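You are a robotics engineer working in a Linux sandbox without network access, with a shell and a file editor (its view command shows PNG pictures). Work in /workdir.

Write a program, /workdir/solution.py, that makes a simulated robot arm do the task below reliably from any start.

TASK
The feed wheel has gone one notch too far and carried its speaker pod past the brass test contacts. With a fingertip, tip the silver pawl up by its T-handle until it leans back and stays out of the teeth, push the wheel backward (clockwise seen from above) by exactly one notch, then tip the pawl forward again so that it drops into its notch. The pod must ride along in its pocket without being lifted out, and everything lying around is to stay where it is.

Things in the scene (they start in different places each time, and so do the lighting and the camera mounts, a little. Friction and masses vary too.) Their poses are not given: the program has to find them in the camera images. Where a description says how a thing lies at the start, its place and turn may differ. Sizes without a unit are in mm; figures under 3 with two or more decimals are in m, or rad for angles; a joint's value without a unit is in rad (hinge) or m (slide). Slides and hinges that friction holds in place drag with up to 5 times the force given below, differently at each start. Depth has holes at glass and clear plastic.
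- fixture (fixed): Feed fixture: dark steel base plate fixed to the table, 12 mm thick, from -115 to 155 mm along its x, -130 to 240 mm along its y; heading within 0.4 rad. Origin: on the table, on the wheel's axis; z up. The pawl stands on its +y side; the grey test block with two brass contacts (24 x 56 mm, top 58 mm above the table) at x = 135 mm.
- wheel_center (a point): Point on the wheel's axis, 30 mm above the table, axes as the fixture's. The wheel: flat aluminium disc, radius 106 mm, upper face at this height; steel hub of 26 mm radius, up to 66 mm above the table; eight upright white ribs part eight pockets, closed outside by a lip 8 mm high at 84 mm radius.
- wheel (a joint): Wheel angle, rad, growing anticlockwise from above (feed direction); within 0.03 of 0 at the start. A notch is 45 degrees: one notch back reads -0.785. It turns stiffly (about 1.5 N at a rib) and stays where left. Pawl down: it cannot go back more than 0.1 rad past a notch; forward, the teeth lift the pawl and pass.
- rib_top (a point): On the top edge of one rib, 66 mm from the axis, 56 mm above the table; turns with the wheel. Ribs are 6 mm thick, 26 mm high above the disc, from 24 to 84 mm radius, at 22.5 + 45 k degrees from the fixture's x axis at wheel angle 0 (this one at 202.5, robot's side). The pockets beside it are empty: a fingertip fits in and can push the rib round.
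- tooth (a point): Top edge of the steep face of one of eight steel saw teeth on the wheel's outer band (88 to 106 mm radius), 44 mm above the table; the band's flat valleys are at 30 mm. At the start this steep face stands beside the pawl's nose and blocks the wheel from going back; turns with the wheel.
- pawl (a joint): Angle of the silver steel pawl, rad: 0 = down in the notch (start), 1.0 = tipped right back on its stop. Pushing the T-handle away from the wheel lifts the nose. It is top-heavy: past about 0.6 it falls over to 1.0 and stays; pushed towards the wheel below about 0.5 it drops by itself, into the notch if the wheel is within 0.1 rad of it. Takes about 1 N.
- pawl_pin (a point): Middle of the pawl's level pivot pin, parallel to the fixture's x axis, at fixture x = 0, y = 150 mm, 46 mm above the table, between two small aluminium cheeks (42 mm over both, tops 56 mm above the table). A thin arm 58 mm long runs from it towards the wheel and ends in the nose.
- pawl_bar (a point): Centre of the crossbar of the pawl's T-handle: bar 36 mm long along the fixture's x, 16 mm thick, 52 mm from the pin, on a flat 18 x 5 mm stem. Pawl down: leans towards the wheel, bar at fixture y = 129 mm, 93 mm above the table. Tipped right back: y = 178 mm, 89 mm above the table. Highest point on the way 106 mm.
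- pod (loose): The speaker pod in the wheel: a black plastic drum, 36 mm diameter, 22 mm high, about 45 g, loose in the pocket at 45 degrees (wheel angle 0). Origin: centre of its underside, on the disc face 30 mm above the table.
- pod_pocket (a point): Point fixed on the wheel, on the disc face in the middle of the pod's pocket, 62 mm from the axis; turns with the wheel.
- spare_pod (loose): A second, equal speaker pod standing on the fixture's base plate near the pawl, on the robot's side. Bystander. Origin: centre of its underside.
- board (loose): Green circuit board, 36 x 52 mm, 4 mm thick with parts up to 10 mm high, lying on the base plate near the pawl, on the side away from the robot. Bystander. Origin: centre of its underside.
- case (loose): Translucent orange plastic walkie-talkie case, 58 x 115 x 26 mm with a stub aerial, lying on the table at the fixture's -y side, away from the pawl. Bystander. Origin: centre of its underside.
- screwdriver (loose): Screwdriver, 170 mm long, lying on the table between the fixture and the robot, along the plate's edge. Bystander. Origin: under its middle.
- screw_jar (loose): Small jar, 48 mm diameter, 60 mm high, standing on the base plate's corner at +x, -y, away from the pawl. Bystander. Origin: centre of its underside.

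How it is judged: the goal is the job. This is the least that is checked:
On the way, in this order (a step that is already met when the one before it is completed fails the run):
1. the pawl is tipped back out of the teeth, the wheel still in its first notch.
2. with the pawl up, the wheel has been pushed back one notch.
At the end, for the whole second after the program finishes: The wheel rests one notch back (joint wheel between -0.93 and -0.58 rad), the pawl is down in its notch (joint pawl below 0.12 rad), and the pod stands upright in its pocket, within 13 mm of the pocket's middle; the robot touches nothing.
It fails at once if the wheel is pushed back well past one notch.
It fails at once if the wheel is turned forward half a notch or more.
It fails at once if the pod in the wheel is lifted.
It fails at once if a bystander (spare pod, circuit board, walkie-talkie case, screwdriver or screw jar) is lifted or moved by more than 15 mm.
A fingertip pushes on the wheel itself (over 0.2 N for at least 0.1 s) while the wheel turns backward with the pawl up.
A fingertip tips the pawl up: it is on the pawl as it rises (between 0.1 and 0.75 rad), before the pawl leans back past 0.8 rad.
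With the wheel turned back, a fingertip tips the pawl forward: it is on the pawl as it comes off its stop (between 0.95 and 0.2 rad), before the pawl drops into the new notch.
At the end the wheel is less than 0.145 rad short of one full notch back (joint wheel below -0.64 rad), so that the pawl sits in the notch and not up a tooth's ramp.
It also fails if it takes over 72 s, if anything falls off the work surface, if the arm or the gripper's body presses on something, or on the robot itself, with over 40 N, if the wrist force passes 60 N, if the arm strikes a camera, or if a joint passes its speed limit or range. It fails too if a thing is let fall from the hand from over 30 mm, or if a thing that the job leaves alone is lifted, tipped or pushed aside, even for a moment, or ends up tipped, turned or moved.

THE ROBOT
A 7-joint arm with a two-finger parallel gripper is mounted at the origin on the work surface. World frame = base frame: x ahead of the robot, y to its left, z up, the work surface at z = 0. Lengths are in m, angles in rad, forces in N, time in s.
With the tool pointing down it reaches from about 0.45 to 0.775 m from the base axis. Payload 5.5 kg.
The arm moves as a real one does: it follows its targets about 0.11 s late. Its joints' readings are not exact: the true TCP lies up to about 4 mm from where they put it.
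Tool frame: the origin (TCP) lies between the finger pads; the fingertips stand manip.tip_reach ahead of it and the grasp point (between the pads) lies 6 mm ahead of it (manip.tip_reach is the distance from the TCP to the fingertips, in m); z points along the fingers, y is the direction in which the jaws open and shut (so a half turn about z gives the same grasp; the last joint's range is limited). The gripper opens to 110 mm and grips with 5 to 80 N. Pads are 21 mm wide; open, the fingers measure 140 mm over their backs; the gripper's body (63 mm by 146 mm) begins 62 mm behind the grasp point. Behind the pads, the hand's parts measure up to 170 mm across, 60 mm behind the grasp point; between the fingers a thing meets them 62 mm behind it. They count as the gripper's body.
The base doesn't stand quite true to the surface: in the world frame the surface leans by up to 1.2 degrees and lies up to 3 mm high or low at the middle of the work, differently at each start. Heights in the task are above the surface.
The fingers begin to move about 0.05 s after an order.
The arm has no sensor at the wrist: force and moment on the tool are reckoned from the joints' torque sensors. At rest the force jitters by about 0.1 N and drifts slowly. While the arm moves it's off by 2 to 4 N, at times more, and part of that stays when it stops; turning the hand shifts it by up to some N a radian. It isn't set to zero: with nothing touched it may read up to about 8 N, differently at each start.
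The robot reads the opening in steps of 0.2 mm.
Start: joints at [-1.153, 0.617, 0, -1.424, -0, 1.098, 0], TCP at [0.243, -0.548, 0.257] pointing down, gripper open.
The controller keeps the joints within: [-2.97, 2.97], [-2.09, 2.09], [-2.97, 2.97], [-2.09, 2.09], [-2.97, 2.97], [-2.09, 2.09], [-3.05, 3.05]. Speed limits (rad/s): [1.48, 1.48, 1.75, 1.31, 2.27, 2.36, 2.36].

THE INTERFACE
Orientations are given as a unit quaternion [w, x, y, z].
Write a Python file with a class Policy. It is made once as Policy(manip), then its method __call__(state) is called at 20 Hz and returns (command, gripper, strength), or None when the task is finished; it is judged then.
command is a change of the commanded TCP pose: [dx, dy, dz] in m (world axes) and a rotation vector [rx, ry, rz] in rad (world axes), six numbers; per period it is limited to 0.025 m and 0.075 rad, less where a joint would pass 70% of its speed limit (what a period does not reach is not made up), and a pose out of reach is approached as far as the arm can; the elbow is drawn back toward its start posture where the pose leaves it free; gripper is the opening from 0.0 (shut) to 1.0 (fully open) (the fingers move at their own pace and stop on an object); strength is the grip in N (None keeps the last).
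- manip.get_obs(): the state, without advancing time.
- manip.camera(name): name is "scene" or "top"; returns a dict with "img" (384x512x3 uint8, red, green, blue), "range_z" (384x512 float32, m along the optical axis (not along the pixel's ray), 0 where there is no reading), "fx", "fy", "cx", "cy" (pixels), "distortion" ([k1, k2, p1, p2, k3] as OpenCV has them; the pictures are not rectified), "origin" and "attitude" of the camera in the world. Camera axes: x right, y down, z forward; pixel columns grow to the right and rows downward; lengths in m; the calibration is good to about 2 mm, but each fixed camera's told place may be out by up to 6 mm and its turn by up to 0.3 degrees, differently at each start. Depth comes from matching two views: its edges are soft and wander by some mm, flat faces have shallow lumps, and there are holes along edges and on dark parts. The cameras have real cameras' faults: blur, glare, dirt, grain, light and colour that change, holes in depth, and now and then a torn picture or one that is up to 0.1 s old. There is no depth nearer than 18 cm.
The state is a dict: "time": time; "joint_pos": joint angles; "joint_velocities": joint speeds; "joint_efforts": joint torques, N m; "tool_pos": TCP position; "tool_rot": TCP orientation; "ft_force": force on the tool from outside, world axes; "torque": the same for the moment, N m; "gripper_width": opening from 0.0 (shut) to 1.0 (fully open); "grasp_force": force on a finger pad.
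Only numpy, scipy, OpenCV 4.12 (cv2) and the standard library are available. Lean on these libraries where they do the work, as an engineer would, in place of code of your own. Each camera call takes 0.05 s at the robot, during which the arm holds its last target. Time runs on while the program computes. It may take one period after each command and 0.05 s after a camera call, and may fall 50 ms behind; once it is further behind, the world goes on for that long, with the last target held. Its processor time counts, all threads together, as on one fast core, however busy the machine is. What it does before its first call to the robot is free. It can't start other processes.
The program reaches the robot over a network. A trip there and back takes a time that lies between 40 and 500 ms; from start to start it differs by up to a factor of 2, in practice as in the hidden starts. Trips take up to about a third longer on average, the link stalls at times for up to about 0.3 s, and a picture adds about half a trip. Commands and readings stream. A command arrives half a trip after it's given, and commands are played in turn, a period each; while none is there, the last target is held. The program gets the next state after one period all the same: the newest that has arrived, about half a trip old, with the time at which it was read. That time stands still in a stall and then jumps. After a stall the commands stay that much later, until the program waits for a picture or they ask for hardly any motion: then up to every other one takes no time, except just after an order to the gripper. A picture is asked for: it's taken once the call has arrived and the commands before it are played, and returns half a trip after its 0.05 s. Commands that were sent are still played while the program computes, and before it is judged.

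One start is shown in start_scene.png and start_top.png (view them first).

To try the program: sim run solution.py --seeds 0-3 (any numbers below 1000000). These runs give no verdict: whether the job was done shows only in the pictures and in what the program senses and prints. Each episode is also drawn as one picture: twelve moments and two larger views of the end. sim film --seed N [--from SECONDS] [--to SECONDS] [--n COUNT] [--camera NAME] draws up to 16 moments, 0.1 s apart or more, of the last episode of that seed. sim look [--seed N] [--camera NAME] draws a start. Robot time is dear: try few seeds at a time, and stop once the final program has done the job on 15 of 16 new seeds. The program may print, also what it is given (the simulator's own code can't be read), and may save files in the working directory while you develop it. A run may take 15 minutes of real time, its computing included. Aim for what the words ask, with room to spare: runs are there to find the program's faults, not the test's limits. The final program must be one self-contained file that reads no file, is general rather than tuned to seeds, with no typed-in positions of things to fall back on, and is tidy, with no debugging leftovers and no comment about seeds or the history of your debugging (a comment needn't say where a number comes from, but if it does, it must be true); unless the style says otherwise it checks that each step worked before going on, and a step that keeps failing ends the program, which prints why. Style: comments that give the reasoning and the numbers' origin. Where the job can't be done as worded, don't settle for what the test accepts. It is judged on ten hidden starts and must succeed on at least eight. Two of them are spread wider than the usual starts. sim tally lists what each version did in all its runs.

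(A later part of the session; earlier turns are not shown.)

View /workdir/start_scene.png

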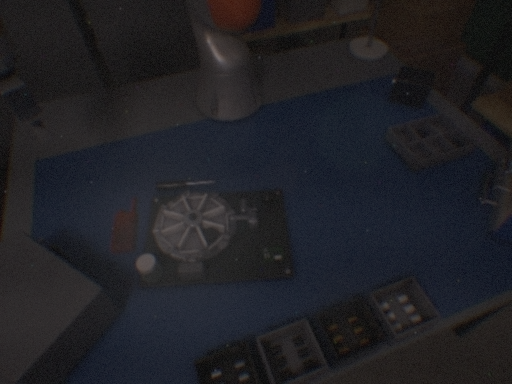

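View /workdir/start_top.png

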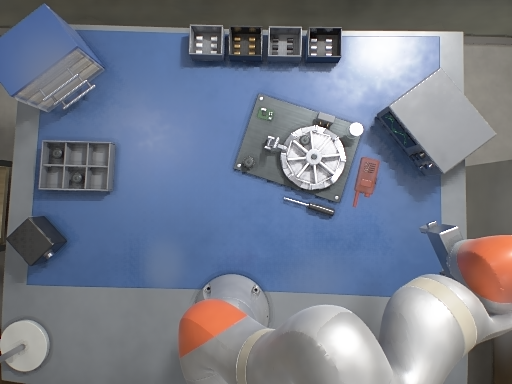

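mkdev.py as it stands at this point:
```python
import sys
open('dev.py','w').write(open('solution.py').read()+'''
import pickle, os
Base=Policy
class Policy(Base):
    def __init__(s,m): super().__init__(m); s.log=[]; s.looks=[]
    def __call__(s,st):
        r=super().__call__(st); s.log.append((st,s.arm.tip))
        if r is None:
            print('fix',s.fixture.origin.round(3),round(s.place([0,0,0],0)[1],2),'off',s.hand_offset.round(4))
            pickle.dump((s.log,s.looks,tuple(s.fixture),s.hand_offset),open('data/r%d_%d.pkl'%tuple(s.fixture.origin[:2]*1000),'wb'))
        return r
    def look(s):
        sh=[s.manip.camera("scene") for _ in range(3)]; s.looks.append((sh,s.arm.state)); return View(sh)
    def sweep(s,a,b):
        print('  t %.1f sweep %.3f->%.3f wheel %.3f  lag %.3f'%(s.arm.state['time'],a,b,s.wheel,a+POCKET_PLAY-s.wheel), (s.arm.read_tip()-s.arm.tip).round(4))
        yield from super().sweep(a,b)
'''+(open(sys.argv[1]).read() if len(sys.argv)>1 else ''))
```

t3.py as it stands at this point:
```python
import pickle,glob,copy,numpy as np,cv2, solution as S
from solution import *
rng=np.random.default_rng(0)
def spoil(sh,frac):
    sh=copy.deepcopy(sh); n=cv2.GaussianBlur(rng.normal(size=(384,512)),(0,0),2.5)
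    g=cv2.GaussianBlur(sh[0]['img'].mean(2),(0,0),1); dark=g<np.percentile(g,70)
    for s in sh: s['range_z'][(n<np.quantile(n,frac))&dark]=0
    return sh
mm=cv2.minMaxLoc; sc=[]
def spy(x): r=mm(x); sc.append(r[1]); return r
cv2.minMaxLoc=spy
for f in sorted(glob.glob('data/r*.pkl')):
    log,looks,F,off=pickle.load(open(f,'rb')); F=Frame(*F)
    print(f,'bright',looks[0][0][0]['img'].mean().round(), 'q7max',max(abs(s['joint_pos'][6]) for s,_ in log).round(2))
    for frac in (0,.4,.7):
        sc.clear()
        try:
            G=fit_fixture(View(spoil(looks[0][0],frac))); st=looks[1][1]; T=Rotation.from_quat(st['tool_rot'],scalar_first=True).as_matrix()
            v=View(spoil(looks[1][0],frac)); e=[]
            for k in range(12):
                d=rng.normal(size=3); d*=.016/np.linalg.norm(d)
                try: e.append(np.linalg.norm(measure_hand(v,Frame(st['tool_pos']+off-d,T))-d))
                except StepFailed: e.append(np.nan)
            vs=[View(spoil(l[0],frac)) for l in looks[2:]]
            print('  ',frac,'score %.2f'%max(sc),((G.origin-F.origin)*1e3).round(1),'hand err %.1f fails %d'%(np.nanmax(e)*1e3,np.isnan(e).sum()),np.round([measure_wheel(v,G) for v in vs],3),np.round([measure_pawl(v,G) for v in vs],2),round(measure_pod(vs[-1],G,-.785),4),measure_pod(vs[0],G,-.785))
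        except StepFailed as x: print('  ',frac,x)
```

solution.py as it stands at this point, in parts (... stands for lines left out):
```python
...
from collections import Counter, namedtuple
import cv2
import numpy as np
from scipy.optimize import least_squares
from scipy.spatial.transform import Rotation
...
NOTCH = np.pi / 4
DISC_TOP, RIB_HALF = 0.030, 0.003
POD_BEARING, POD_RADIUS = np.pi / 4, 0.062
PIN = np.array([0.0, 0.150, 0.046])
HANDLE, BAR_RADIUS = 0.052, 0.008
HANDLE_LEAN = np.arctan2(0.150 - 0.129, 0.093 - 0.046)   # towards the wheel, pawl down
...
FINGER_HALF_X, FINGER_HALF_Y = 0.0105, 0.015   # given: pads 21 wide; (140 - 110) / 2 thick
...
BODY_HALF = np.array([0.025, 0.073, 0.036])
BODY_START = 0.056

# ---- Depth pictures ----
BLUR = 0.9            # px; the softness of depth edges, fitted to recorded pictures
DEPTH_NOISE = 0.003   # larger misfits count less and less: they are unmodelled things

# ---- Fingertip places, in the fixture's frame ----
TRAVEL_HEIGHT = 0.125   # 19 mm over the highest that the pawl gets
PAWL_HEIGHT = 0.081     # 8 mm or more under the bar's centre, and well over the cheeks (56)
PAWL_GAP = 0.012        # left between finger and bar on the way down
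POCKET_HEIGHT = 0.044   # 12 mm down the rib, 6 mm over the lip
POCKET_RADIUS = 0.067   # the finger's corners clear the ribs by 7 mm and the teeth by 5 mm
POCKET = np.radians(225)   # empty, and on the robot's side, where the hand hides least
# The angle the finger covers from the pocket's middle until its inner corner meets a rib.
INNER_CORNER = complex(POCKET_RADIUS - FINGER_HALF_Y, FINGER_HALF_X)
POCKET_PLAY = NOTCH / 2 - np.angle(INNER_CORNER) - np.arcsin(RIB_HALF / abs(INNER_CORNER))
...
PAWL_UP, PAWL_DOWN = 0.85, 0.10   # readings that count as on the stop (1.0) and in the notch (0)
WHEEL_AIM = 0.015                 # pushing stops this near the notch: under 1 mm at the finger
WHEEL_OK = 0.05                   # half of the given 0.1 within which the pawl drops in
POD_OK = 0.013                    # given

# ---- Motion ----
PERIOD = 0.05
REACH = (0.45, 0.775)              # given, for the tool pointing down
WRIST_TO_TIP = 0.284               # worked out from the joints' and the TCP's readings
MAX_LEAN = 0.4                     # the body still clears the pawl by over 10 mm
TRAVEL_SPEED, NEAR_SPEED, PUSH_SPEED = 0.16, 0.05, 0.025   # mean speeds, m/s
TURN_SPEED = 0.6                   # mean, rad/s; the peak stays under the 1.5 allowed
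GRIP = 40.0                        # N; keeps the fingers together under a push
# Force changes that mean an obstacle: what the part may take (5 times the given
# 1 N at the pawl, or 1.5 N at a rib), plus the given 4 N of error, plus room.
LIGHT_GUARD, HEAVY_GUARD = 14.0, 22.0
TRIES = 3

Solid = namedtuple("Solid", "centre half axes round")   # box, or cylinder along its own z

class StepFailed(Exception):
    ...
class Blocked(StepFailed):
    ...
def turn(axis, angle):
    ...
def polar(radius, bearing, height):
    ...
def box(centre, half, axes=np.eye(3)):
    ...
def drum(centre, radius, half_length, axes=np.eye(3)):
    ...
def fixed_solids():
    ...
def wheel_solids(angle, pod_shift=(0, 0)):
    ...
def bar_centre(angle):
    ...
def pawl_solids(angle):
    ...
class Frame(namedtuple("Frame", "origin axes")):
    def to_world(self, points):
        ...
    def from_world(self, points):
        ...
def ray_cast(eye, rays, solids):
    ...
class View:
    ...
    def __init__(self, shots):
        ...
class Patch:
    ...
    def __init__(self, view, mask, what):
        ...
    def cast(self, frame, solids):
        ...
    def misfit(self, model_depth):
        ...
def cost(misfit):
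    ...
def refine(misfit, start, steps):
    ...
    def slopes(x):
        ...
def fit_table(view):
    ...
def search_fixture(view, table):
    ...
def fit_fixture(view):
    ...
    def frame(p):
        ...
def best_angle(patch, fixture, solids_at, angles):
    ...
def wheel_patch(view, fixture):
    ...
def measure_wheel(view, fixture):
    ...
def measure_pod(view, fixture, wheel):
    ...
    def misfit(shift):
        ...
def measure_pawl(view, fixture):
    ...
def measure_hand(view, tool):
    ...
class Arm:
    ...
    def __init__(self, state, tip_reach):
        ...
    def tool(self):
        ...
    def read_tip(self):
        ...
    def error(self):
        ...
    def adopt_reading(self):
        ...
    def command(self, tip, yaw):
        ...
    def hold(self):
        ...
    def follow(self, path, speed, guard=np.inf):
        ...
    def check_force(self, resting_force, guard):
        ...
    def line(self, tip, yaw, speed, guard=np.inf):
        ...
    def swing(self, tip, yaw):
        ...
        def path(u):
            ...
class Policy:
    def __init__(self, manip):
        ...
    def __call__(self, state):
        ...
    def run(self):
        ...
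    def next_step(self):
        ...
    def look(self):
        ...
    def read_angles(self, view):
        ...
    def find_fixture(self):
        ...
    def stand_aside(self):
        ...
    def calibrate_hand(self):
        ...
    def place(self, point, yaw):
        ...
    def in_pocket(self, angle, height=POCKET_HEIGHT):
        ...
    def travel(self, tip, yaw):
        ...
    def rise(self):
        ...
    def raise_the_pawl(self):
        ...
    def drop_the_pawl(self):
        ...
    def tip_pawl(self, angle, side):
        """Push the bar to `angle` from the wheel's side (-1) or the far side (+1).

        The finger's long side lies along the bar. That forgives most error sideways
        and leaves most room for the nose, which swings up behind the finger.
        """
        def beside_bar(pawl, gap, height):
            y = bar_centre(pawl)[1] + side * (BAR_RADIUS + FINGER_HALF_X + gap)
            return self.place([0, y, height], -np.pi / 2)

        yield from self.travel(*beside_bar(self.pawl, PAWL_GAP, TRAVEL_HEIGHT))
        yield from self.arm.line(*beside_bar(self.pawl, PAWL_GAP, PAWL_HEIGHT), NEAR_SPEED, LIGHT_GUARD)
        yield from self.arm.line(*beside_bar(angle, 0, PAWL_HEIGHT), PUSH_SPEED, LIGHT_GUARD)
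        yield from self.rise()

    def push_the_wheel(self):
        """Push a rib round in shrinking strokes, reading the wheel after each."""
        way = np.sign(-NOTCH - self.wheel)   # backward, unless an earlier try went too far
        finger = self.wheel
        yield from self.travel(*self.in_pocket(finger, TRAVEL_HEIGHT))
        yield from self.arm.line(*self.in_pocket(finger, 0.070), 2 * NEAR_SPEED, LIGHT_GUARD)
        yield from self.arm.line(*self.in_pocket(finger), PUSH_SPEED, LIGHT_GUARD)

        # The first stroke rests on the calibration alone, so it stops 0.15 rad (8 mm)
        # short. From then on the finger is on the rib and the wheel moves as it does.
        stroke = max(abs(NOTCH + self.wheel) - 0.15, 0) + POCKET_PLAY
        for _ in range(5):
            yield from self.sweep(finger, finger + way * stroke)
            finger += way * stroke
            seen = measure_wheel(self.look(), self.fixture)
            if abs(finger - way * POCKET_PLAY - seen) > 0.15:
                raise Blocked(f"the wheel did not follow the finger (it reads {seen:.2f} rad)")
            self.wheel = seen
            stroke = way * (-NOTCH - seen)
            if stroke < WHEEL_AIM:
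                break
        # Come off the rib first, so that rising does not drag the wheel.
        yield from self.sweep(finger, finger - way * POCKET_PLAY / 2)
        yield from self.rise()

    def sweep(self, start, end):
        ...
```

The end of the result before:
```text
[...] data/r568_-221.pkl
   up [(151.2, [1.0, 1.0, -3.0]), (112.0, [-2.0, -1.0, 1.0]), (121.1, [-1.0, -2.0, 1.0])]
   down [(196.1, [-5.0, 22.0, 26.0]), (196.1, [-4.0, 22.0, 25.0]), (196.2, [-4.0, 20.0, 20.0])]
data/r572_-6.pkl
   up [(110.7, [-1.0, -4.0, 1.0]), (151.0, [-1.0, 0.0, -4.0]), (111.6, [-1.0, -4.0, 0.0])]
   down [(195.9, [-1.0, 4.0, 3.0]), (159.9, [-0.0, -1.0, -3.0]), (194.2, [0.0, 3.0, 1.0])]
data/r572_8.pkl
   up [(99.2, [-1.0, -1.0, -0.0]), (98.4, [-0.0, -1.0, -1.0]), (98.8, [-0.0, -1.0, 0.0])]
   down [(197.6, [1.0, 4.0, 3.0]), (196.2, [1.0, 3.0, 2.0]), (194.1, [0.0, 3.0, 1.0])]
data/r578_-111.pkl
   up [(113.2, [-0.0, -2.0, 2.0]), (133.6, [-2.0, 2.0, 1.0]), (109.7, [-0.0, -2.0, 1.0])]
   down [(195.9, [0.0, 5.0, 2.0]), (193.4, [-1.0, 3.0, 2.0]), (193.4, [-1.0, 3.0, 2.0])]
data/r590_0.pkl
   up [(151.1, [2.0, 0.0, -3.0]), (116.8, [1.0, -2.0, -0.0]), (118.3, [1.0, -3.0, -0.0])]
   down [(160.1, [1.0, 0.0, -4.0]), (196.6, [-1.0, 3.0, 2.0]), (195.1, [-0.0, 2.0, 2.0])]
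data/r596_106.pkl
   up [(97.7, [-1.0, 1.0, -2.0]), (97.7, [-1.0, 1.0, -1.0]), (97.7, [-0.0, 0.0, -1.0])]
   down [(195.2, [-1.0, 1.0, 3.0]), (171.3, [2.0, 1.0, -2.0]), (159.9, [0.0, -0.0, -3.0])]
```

```bash
cd /workdir; python3 - <<'E'
s=open('solution.py').read()
def rep(a,b):
    global s
    assert a in s,a
    s=s.replace(a,b)
rep("PAWL_HEIGHT = 0.081     # 8 mm or more under the bar's centre, and well over the cheeks (56)\n",
"PAWL_LOW = 0.065        # where a push on the bar sets out: 15 mm over the pawl's lowered arm\nPAWL_HIGH = 0.087       # where it levels off: 11 mm under the highest of the bar's centre\n")
rep("MAX_LEAN = 0.4                     # the body still clears the pawl by over 10 mm","MAX_LEAN = 0.4                     # enough for a tip 0.11 m out of that reach")
a=s.index('''        and leaves most room for the nose'''); b=s.index("    def push_the_wheel")
s=s[:a]+'''        and leaves most room for the nose, which swings up behind the finger.

        From either end the bar has to rise, its near face at up to 40 degrees. Under
        a level push it would have to slide up the pad, and a friction coefficient
        of 1.2 locks that. So the finger climbs at 45 degrees, and friction helps,
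        until the bar is 10 mm on and its way is flatter.
        """
        touching = side * (BAR_RADIUS + FINGER_HALF_X)
        start = bar_centre(self.pawl)[1] + touching + side * PAWL_GAP
        stroke = bar_centre(angle)[1] + touching - start

        def path(u):
            height = min(PAWL_LOW + u * abs(stroke), PAWL_HIGH)
            return self.place([0, start + u * stroke, height], -np.pi / 2)

        yield from self.travel(*self.place([0, start, TRAVEL_HEIGHT], -np.pi / 2))
        yield from self.arm.line(*path(0), NEAR_SPEED, LIGHT_GUARD)
        yield from self.arm.follow(path, PUSH_SPEED, LIGHT_GUARD)
        yield from self.rise()

'''+s[b:]
open('solution.py','w').write(s)
# body clearance over the pawl while leaning, at the lowest point of a push
import numpy as np
for lean in(.2,.3,.4): print(lean, 65+75*np.cos(lean)-77*np.sin(lean))
E
python3 mkdev.py; sim run dev.py --seeds 114; sim run dev.py --seeds 102;  sim run dev.py --seeds 43;  python3 - <<'E'
import pickle,glob,os,numpy as np
from solution import *
for f in sorted(glob.glob('data/r*.pkl'),key=os.path.getmtime)[-3:]:
    log,looks,F,off=pickle.load(open(f,'rb')); F=Frame(*F); rows=[]
    for st,tip in log:
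        T=Rotation.from_quat(st['tool_rot'],scalar_first=True).as_matrix()
        rows.append([st['time'],*(F.from_world(st['tool_pos']+T[:,2]*.019+off)*1e3),*(st['ft_force']@F.axes)])
    r=np.array(rows); print(f)
    m=(r[:,3]<89)&(r[:,2]>90)
    for name,k in(('up',m&(r[:,0]<16)),('down',m&(r[:,0]>20)),('wheel',r[:,3]<50)):
        q=r[k]; d=q[:,4:]-q[0,4:]; i=np.argsort(-np.linalg.norm(d,axis=1))[:3]
        print('  ',name,[(q[j,1:4].round().tolist(),d[j].round(0).tolist()) for j in i])
E
```

```text
0.2 123.20745486687342
0.3 113.89518077149732
0.4 104.09436219245028
seed 114: ran (35.94 s, 0.82 s of it while the program computed)
  peaks (forces smoothed over 0.04 s; joint_speed as a share of its limit): {'wrist_N': 6.96, 'joint_speed': 0.56}
  printed:
    After 'raise the pawl': wheel 0.010 rad, pawl 0.97 rad.
      t 17.3 sweep 0.010->-0.772 wheel 0.010  lag 0.137 [-0.      0.      0.0003]
      t 20.1 sweep -0.772->-0.912 wheel -0.646  lag 0.010 [ 0.0004 -0.0004  0.0002]
      t 21.6 sweep -0.912->-0.844 wheel -0.786  lag 0.011 [ 0.0004 -0.0005  0.0002]
    After 'push the wheel': wheel -0.784 rad, pawl 0.98 rad.
    After 'drop the pawl': wheel -0.787 rad, pawl 0.01 rad.
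    Done: one notch back, pawl down, pod 1 mm from its pocket's middle.
    fix [ 0.568 -0.222  0.006] 0.2 off [-0.0021  0.0075  0.0063]
seed 114 drawn, picture: /workdir/pics/film_38_114.png
1 run
seed 102: ran (38.11 s, 0.65 s of it while the program computed)
  peaks (forces smoothed over 0.04 s; joint_speed as a share of its limit): {'wrist_N': 13.1, 'joint_speed': 0.47}
  printed:
    After 'raise the pawl': wheel 0.021 rad, pawl 0.95 rad.
      t 19.0 sweep 0.021->-0.772 wheel 0.021  lag 0.137 [-0.     -0.      0.0004]
      t 21.9 sweep -0.772->-0.921 wheel -0.637  lag 0.002 [ 0.0004 -0.0005  0.0001]
      t 23.8 sweep -0.921->-0.852 wheel -0.787  lag 0.003 [ 0.0002 -0.0006  0.    ]
    After 'push the wheel': wheel -0.784 rad, pawl 0.97 rad.
    After 'drop the pawl': wheel -0.785 rad, pawl -0.01 rad.
    Done: one notch back, pawl down, pod 1 mm from its pocket's middle.
    fix [0.488 0.045 0.005] -0.2 off [-0.0028 -0.0012  0.0049]
seed 102 drawn, picture: /workdir/pics/film_39_102.png
1 run
seed 43: ran (36.6 s, 0.77 s of it while the program computed)
  peaks (forces smoothed over 0.04 s; joint_speed as a share of its limit): {'wrist_N': 5.94, 'joint_speed': 0.46}
  printed:
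    After 'raise the pawl': wheel 0.004 rad, pawl 1.00 rad.
      t 18.3 sweep 0.004->-0.772 wheel 0.004  lag 0.137 [-0.      0.      0.0003]
      t 20.7 sweep -0.772->-0.916 wheel -0.641  lag 0.006 [ 0.0001 -0.0004  0.0001]
      t 22.1 sweep -0.916->-0.848 wheel -0.790  lag 0.011 [ 0.0001 -0.0003  0.0001]
    After 'push the wheel': wheel -0.795 rad, pawl 1.01 rad.
    After 'drop the pawl': wheel -0.795 rad, pawl 0.00 rad.
    Done: one notch back, pawl down, pod 1 mm from its pocket's middle.
    fix [ 0.46  -0.139  0.004] 0.25 off [-0.0025  0.0058  0.0036]
seed 43 drawn, picture: /workdir/pics/film_40_43.png
1 run
data/r568_-221.pkl
   up [([0.0, 123.0, 87.0], [3.0, 2.0, 1.0]), ([-0.0, 113.0, 79.0], [2.0, -0.0, -3.0]), ([-0.0, 151.0, 88.0], [-1.0, -1.0, -3.0])]
   down [([-0.0, 195.0, 78.0], [-2.0, 1.0, -5.0]), ([-0.0, 197.0, 76.0], [-1.0, 2.0, -4.0]), ([-0.0, 160.0, 87.0], [-2.0, 1.0, -4.0])]
   wheel [([-67.0, 1.0, 44.0], [4.0, -10.0, -1.0]), ([-67.0, -0.0, 44.0], [4.0, -10.0, -1.0]), ([-67.0, -1.0, 44.0], [3.0, -9.0, -2.0])]
data/r487_44.pkl
   up [([-0.0, 151.0, 88.0], [0.0, -2.0, -5.0]), ([-0.0, 104.0, 71.0], [-0.0, 1.0, -5.0]), ([-0.0, 112.0, 79.0], [1.0, -1.0, -5.0])]
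   down [([-0.0, 160.0, 88.0], [-2.0, -2.0, -5.0]), ([-0.0, 189.0, 84.0], [-1.0, 1.0, -5.0]), ([-0.0, 194.0, 79.0], [-2.0, -0.0, -4.0])]
   wheel [([-66.0, 4.0, 44.0], [7.0, -13.0, 3.0]), ([-66.0, -5.0, 44.0], [5.0, -12.0, 8.0]), ([-65.0, -17.0, 44.0], [2.0, -11.0, 9.0])]
data/r459_-139.pkl
   up [([-0.0, 117.0, 83.0], [-1.0, 0.0, -4.0]), ([-0.0, 151.0, 88.0], [1.0, -1.0, -4.0]), ([0.0, 137.0, 87.0], [2.0, -1.0, -3.0])]
   down [([-0.0, 175.0, 87.0], [-1.0, 4.0, 1.0]), ([0.0, 180.0, 87.0], [-1.0, 3.0, 1.0]), ([0.0, 178.0, 87.0], [-1.0, 3.0, 1.0])]
   wheel [([-67.0, 1.0, 44.0], [-1.0, -7.0, 4.0]), ([-67.0, -0.0, 44.0], [-1.0, -6.0, 4.0]), ([-67.0, 4.0, 44.0], [-2.0, -4.0, 5.0])]
```

```bash
cd /workdir; python3 - <<'E'
s=open('solution.py').read()
a=s.index("# Force changes that mean"); b=s.index("TRIES = 3")
s=s[:a]+'''# Force changes that mean an obstacle, N. The pawl takes up to 5 (given) and a stiff
# wheel 13 (measured); add the given 4 of reading error, and room.
LIGHT_GUARD, HEAVY_GUARD = 14.0, 26.0
'''+s[b:]
open('solution.py','w').write(s)
E
sim run solution.py --seeds 200-215 | grep -v drawn; sim tally | tail -3; python3 - <<'E'
import cv2,glob,numpy as np
ims=[]
for i in range(200,216):
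    im=cv2.imread(glob.glob(f'pics/film_*_{i}.png')[0])[820:1080,740:1080]; im=cv2.resize(im,None,fx=1.45,fy=1.45,interpolation=cv2.INTER_CUBIC); cv2.putText(im,str(i),(3,25),0,.8,(0,255,255),2); ims.append(im)
cv2.imwrite('v.png',np.vstack([np.hstack(ims[i:i+4]) for i in range(0,16,4)]))
E
```

View /workdir/v.png

```text
seed 200: ran (40.88 s, 0.46 s of it while the program computed)
  peaks (forces smoothed over 0.04 s; joint_speed as a share of its limit): {'wrist_N': 9.4, 'joint_speed': 0.3}
  printed:
    After 'raise the pawl': wheel 0.011 rad, pawl 0.99 rad.
    After 'push the wheel': wheel -0.790 rad, pawl 1.01 rad.
    After 'drop the pawl': wheel -0.789 rad, pawl -0.01 rad.
    Done: one notch back, pawl down, pod 0 mm from its pocket's middle.
seed 201: ran (38.31 s, 0.68 s of it while the program computed)
  peaks (forces smoothed over 0.04 s; joint_speed as a share of its limit): {'wrist_N': 8.07, 'joint_speed': 0.42}
  printed:
    After 'raise the pawl': wheel 0.012 rad, pawl 1.00 rad.
    After 'push the wheel': wheel -0.785 rad, pawl 1.01 rad.
    After 'drop the pawl': wheel -0.787 rad, pawl 0.01 rad.
    Done: one notch back, pawl down, pod 1 mm from its pocket's middle.
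seed 202: ran (37.94 s, 0.81 s of it while the program computed)
  peaks (forces smoothed over 0.04 s; joint_speed as a share of its limit): {'wrist_N': 7.44, 'joint_speed': 0.31}
  printed:
    After 'raise the pawl': wheel -0.016 rad, pawl 1.01 rad.
    After 'push the wheel': wheel -0.791 rad, pawl 1.01 rad.
    After 'drop the pawl': wheel -0.793 rad, pawl 0.01 rad.
    Done: one notch back, pawl down, pod 1 mm from its pocket's middle.
seed 203: ran (39.46 s, 0.92 s of it while the program computed)
  peaks (forces smoothed over 0.04 s; joint_speed as a share of its limit): {'wrist_N': 12.93, 'joint_speed': 0.49}
  printed:
    After 'raise the pawl': wheel -0.013 rad, pawl 0.99 rad.
    After 'push the wheel': wheel -0.787 rad, pawl 0.99 rad.
    After 'drop the pawl': wheel -0.789 rad, pawl 0.01 rad.
    Done: one notch back, pawl down, pod 0 mm from its pocket's middle.
seed 204: ran (39.33 s, 1.31 s of it while the program computed)
  peaks (forces smoothed over 0.04 s; joint_speed as a share of its limit): {'wrist_N': 8.49, 'joint_speed': 0.31}
  printed:
    After 'raise the pawl': wheel -0.031 rad, pawl 1.01 rad.
    After 'push the wheel': wheel -0.788 rad, pawl 1.01 rad.
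    After 'drop the pawl': wheel -0.784 rad, pawl -0.00 rad.
    Done: one notch back, pawl down, pod 2 mm from its pocket's middle.
seed 205: ran (37.93 s, 1.17 s of it while the program computed)
  peaks (forces smoothed over 0.04 s; joint_speed as a share of its limit): {'wrist_N': 11.01, 'joint_speed': 0.48}
  printed:
    After 'raise the pawl': wheel -0.005 rad, pawl 1.00 rad.
    After 'push the wheel': wheel -0.788 rad, pawl 0.99 rad.
    After 'drop the pawl': wheel -0.790 rad, pawl 0.02 rad.
    Done: one notch back, pawl down, pod 0 mm from its pocket's middle.
seed 206: ran (37.6 s, 0.69 s of it while the program computed)
  peaks (forces smoothed over 0.04 s; joint_speed as a share of its limit): {'wrist_N': 3.71, 'joint_speed': 0.4}
  printed:
    After 'raise the pawl': wheel 0.021 rad, pawl 0.98 rad.
    After 'push the wheel': wheel -0.790 rad, pawl 0.98 rad.
    After 'drop the pawl': wheel -0.791 rad, pawl 0.00 rad.
    Done: one notch back, pawl down, pod 2 mm from its pocket's middle.
seed 207: ran (37.12 s, 0.93 s of it while the program computed)
  peaks (forces smoothed over 0.04 s; joint_speed as a share of its limit): {'wrist_N': 7.66, 'joint_speed': 0.34}
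  printed:
    After 'raise the pawl': wheel 0.022 rad, pawl 1.00 rad.
    After 'push the wheel': wheel -0.788 rad, pawl 0.99 rad.
    After 'drop the pawl': wheel -0.786 rad, pawl -0.00 rad.
    Done: one notch back, pawl down, pod 1 mm from its pocket's middle.
seed 208: ran (39.93 s, 0.91 s of it while the program computed)
  peaks (forces smoothed over 0.04 s; joint_speed as a share of its limit): {'wrist_N': 8.69, 'joint_speed': 0.48}
  printed:
    After 'raise the pawl': wheel 0.020 rad, pawl 0.98 rad.
    After 'push the wheel': wheel -0.784 rad, pawl 0.98 rad.
    After 'drop the pawl': wheel -0.785 rad, pawl -0.01 rad.
    Done: one notch back, pawl down, pod 1 mm from its pocket's middle.
seed 209: ran (38.08 s, 1.22 s of it while the program computed)
  peaks (forces smoothed over 0.04 s; joint_speed as a share of its limit): {'wrist_N': 4.88, 'joint_speed': 0.42}
  printed:
    After 'raise the pawl': wheel -0.021 rad, pawl 0.99 rad.
    After 'push the wheel': wheel -0.785 rad, pawl 1.01 rad.
    After 'drop the pawl': wheel -0.781 rad, pawl 0.01 rad.
    Done: one notch back, pawl down, pod 2 mm from its pocket's middle.
seed 210: ran (35.51 s, 0.78 s of it while the program computed)
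  peaks (forces smoothed over 0.04 s; joint_speed as a share of its limit): {'wrist_N': 5.49, 'joint_speed': 0.42}
  printed:
    After 'raise the pawl': wheel -0.028 rad, pawl 1.02 rad.
    After 'push the wheel': wheel -0.787 rad, pawl 1.02 rad.
    After 'drop the pawl': wheel -0.786 rad, pawl 0.00 rad.
    Done: one notch back, pawl down, pod 2 mm from its pocket's middle.
seed 211: ran (36.88 s, 0.78 s of it while the program computed)
  peaks (forces smoothed over 0.04 s; joint_speed as a share of its limit): {'wrist_N': 4.43, 'joint_speed': 0.31}
  printed:
    After 'raise the pawl': wheel -0.010 rad, pawl 1.01 rad.
    After 'push the wheel': wheel -0.787 rad, pawl 1.00 rad.
    After 'drop the pawl': wheel -0.785 rad, pawl 0.00 rad.
    Done: one notch back, pawl down, pod 2 mm from its pocket's middle.
seed 212: ran (35.95 s, 0.57 s of it while the program computed)
  peaks (forces smoothed over 0.04 s; joint_speed as a share of its limit): {'wrist_N': 6.59, 'joint_speed': 0.5}
  printed:
    After 'raise the pawl': wheel -0.018 rad, pawl 0.98 rad.
    After 'push the wheel': wheel -0.786 rad, pawl 0.98 rad.
    After 'drop the pawl': wheel -0.789 rad, pawl -0.00 rad.
    Done: one notch back, pawl down, pod 2 mm from its pocket's middle.
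seed 213: ran (36.42 s, 0.89 s of it while the program computed)
  peaks (forces smoothed over 0.04 s; joint_speed as a share of its limit): {'wrist_N': 7.93, 'joint_speed': 0.39}
  printed:
    After 'raise the pawl': wheel -0.004 rad, pawl 1.01 rad.
    After 'push the wheel': wheel -0.789 rad, pawl 1.00 rad.
    After 'drop the pawl': wheel -0.788 rad, pawl -0.00 rad.
    Done: one notch back, pawl down, pod 2 mm from its pocket's middle.
seed 214: ran (38.23 s, 1.12 s of it while the program computed)
  peaks (forces smoothed over 0.04 s; joint_speed as a share of its limit): {'wrist_N': 3.84, 'joint_speed': 0.47}
  printed:
    After 'raise the pawl': wheel -0.000 rad, pawl 1.00 rad.
    After 'push the wheel': wheel -0.787 rad, pawl 0.99 rad.
    After 'drop the pawl': wheel -0.788 rad, pawl 0.01 rad.
    Done: one notch back, pawl down, pod 1 mm from its pocket's middle.
seed 215: ran (40.42 s, 0.77 s of it while the program computed)
  peaks (forces smoothed over 0.04 s; joint_speed as a share of its limit): {'wrist_N': 9.38, 'joint_speed': 0.33}
  printed:
    After 'raise the pawl': wheel 0.005 rad, pawl 1.00 rad.
    After 'push the wheel': wheel -0.788 rad, pawl 0.99 rad.
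    After 'drop the pawl': wheel -0.790 rad, pawl -0.01 rad.
    Done: one notch back, pawl down, pod 1 mm from its pocket's middle.
16 run
version 11, dev.py: 1 runs, on seeds 114; peak wrist force 26 N, highest fall 0 mm, largest shift of a thing to be left alone 0 mm
version 12, dev.py: 3 runs, on seeds 43,102,114; peak wrist force 13 N, highest fall 0 mm, largest shift of a thing to be left alone 0 mm
version 13, solution.py as it stands: 16 runs, on seeds 200-215; peak wrist force 13 N, highest fall 0 mm, largest shift of a thing to be left alone 0 mm
```

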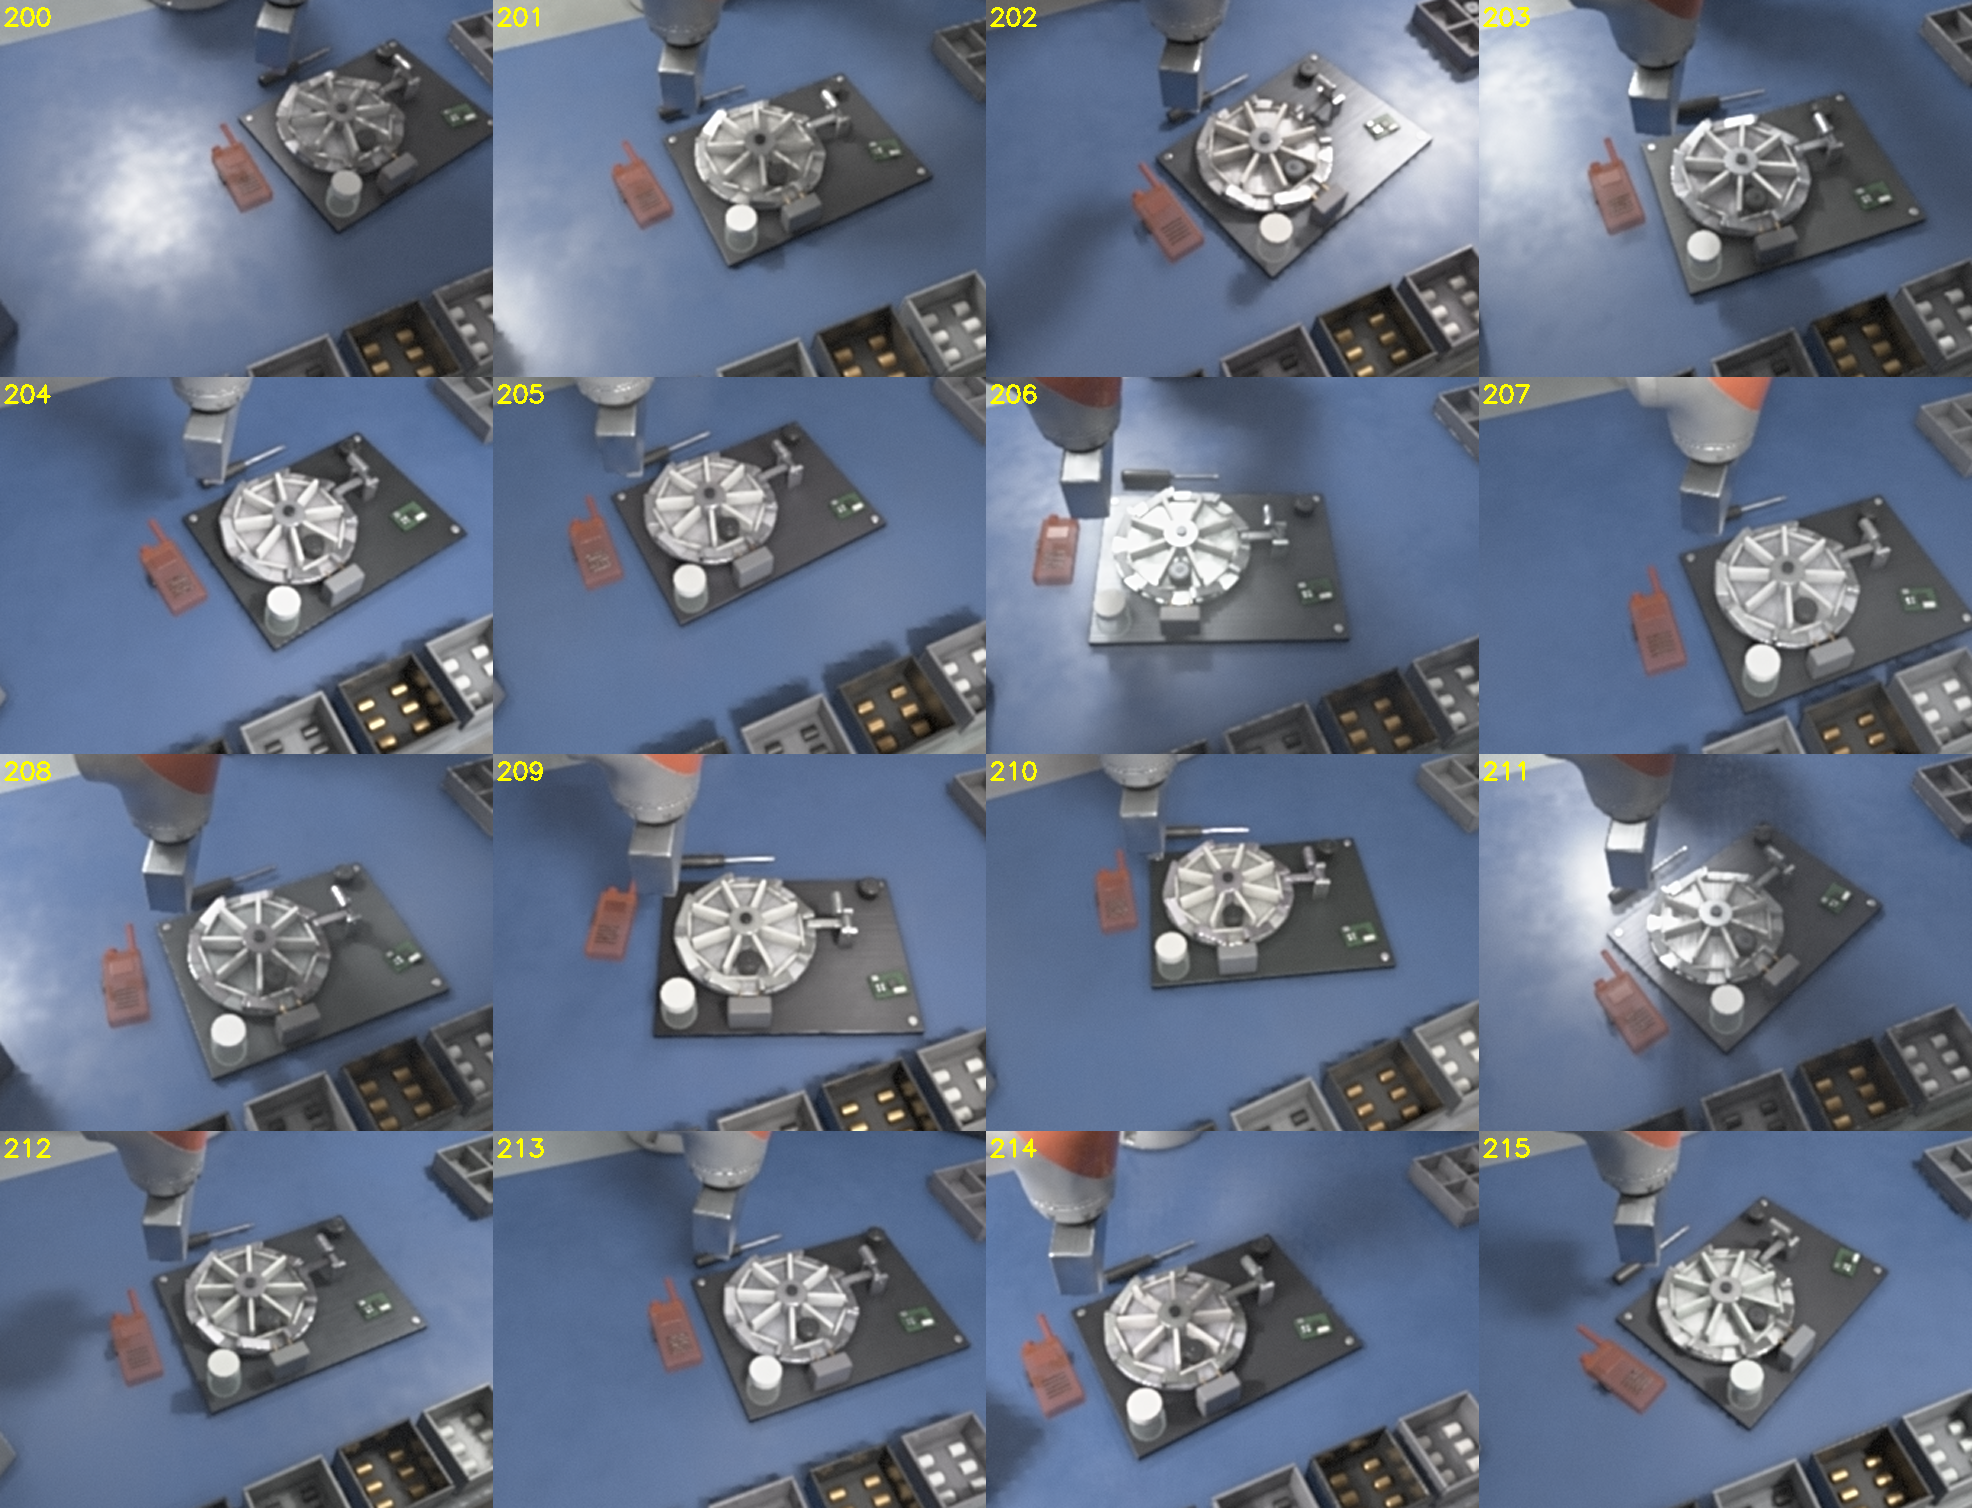

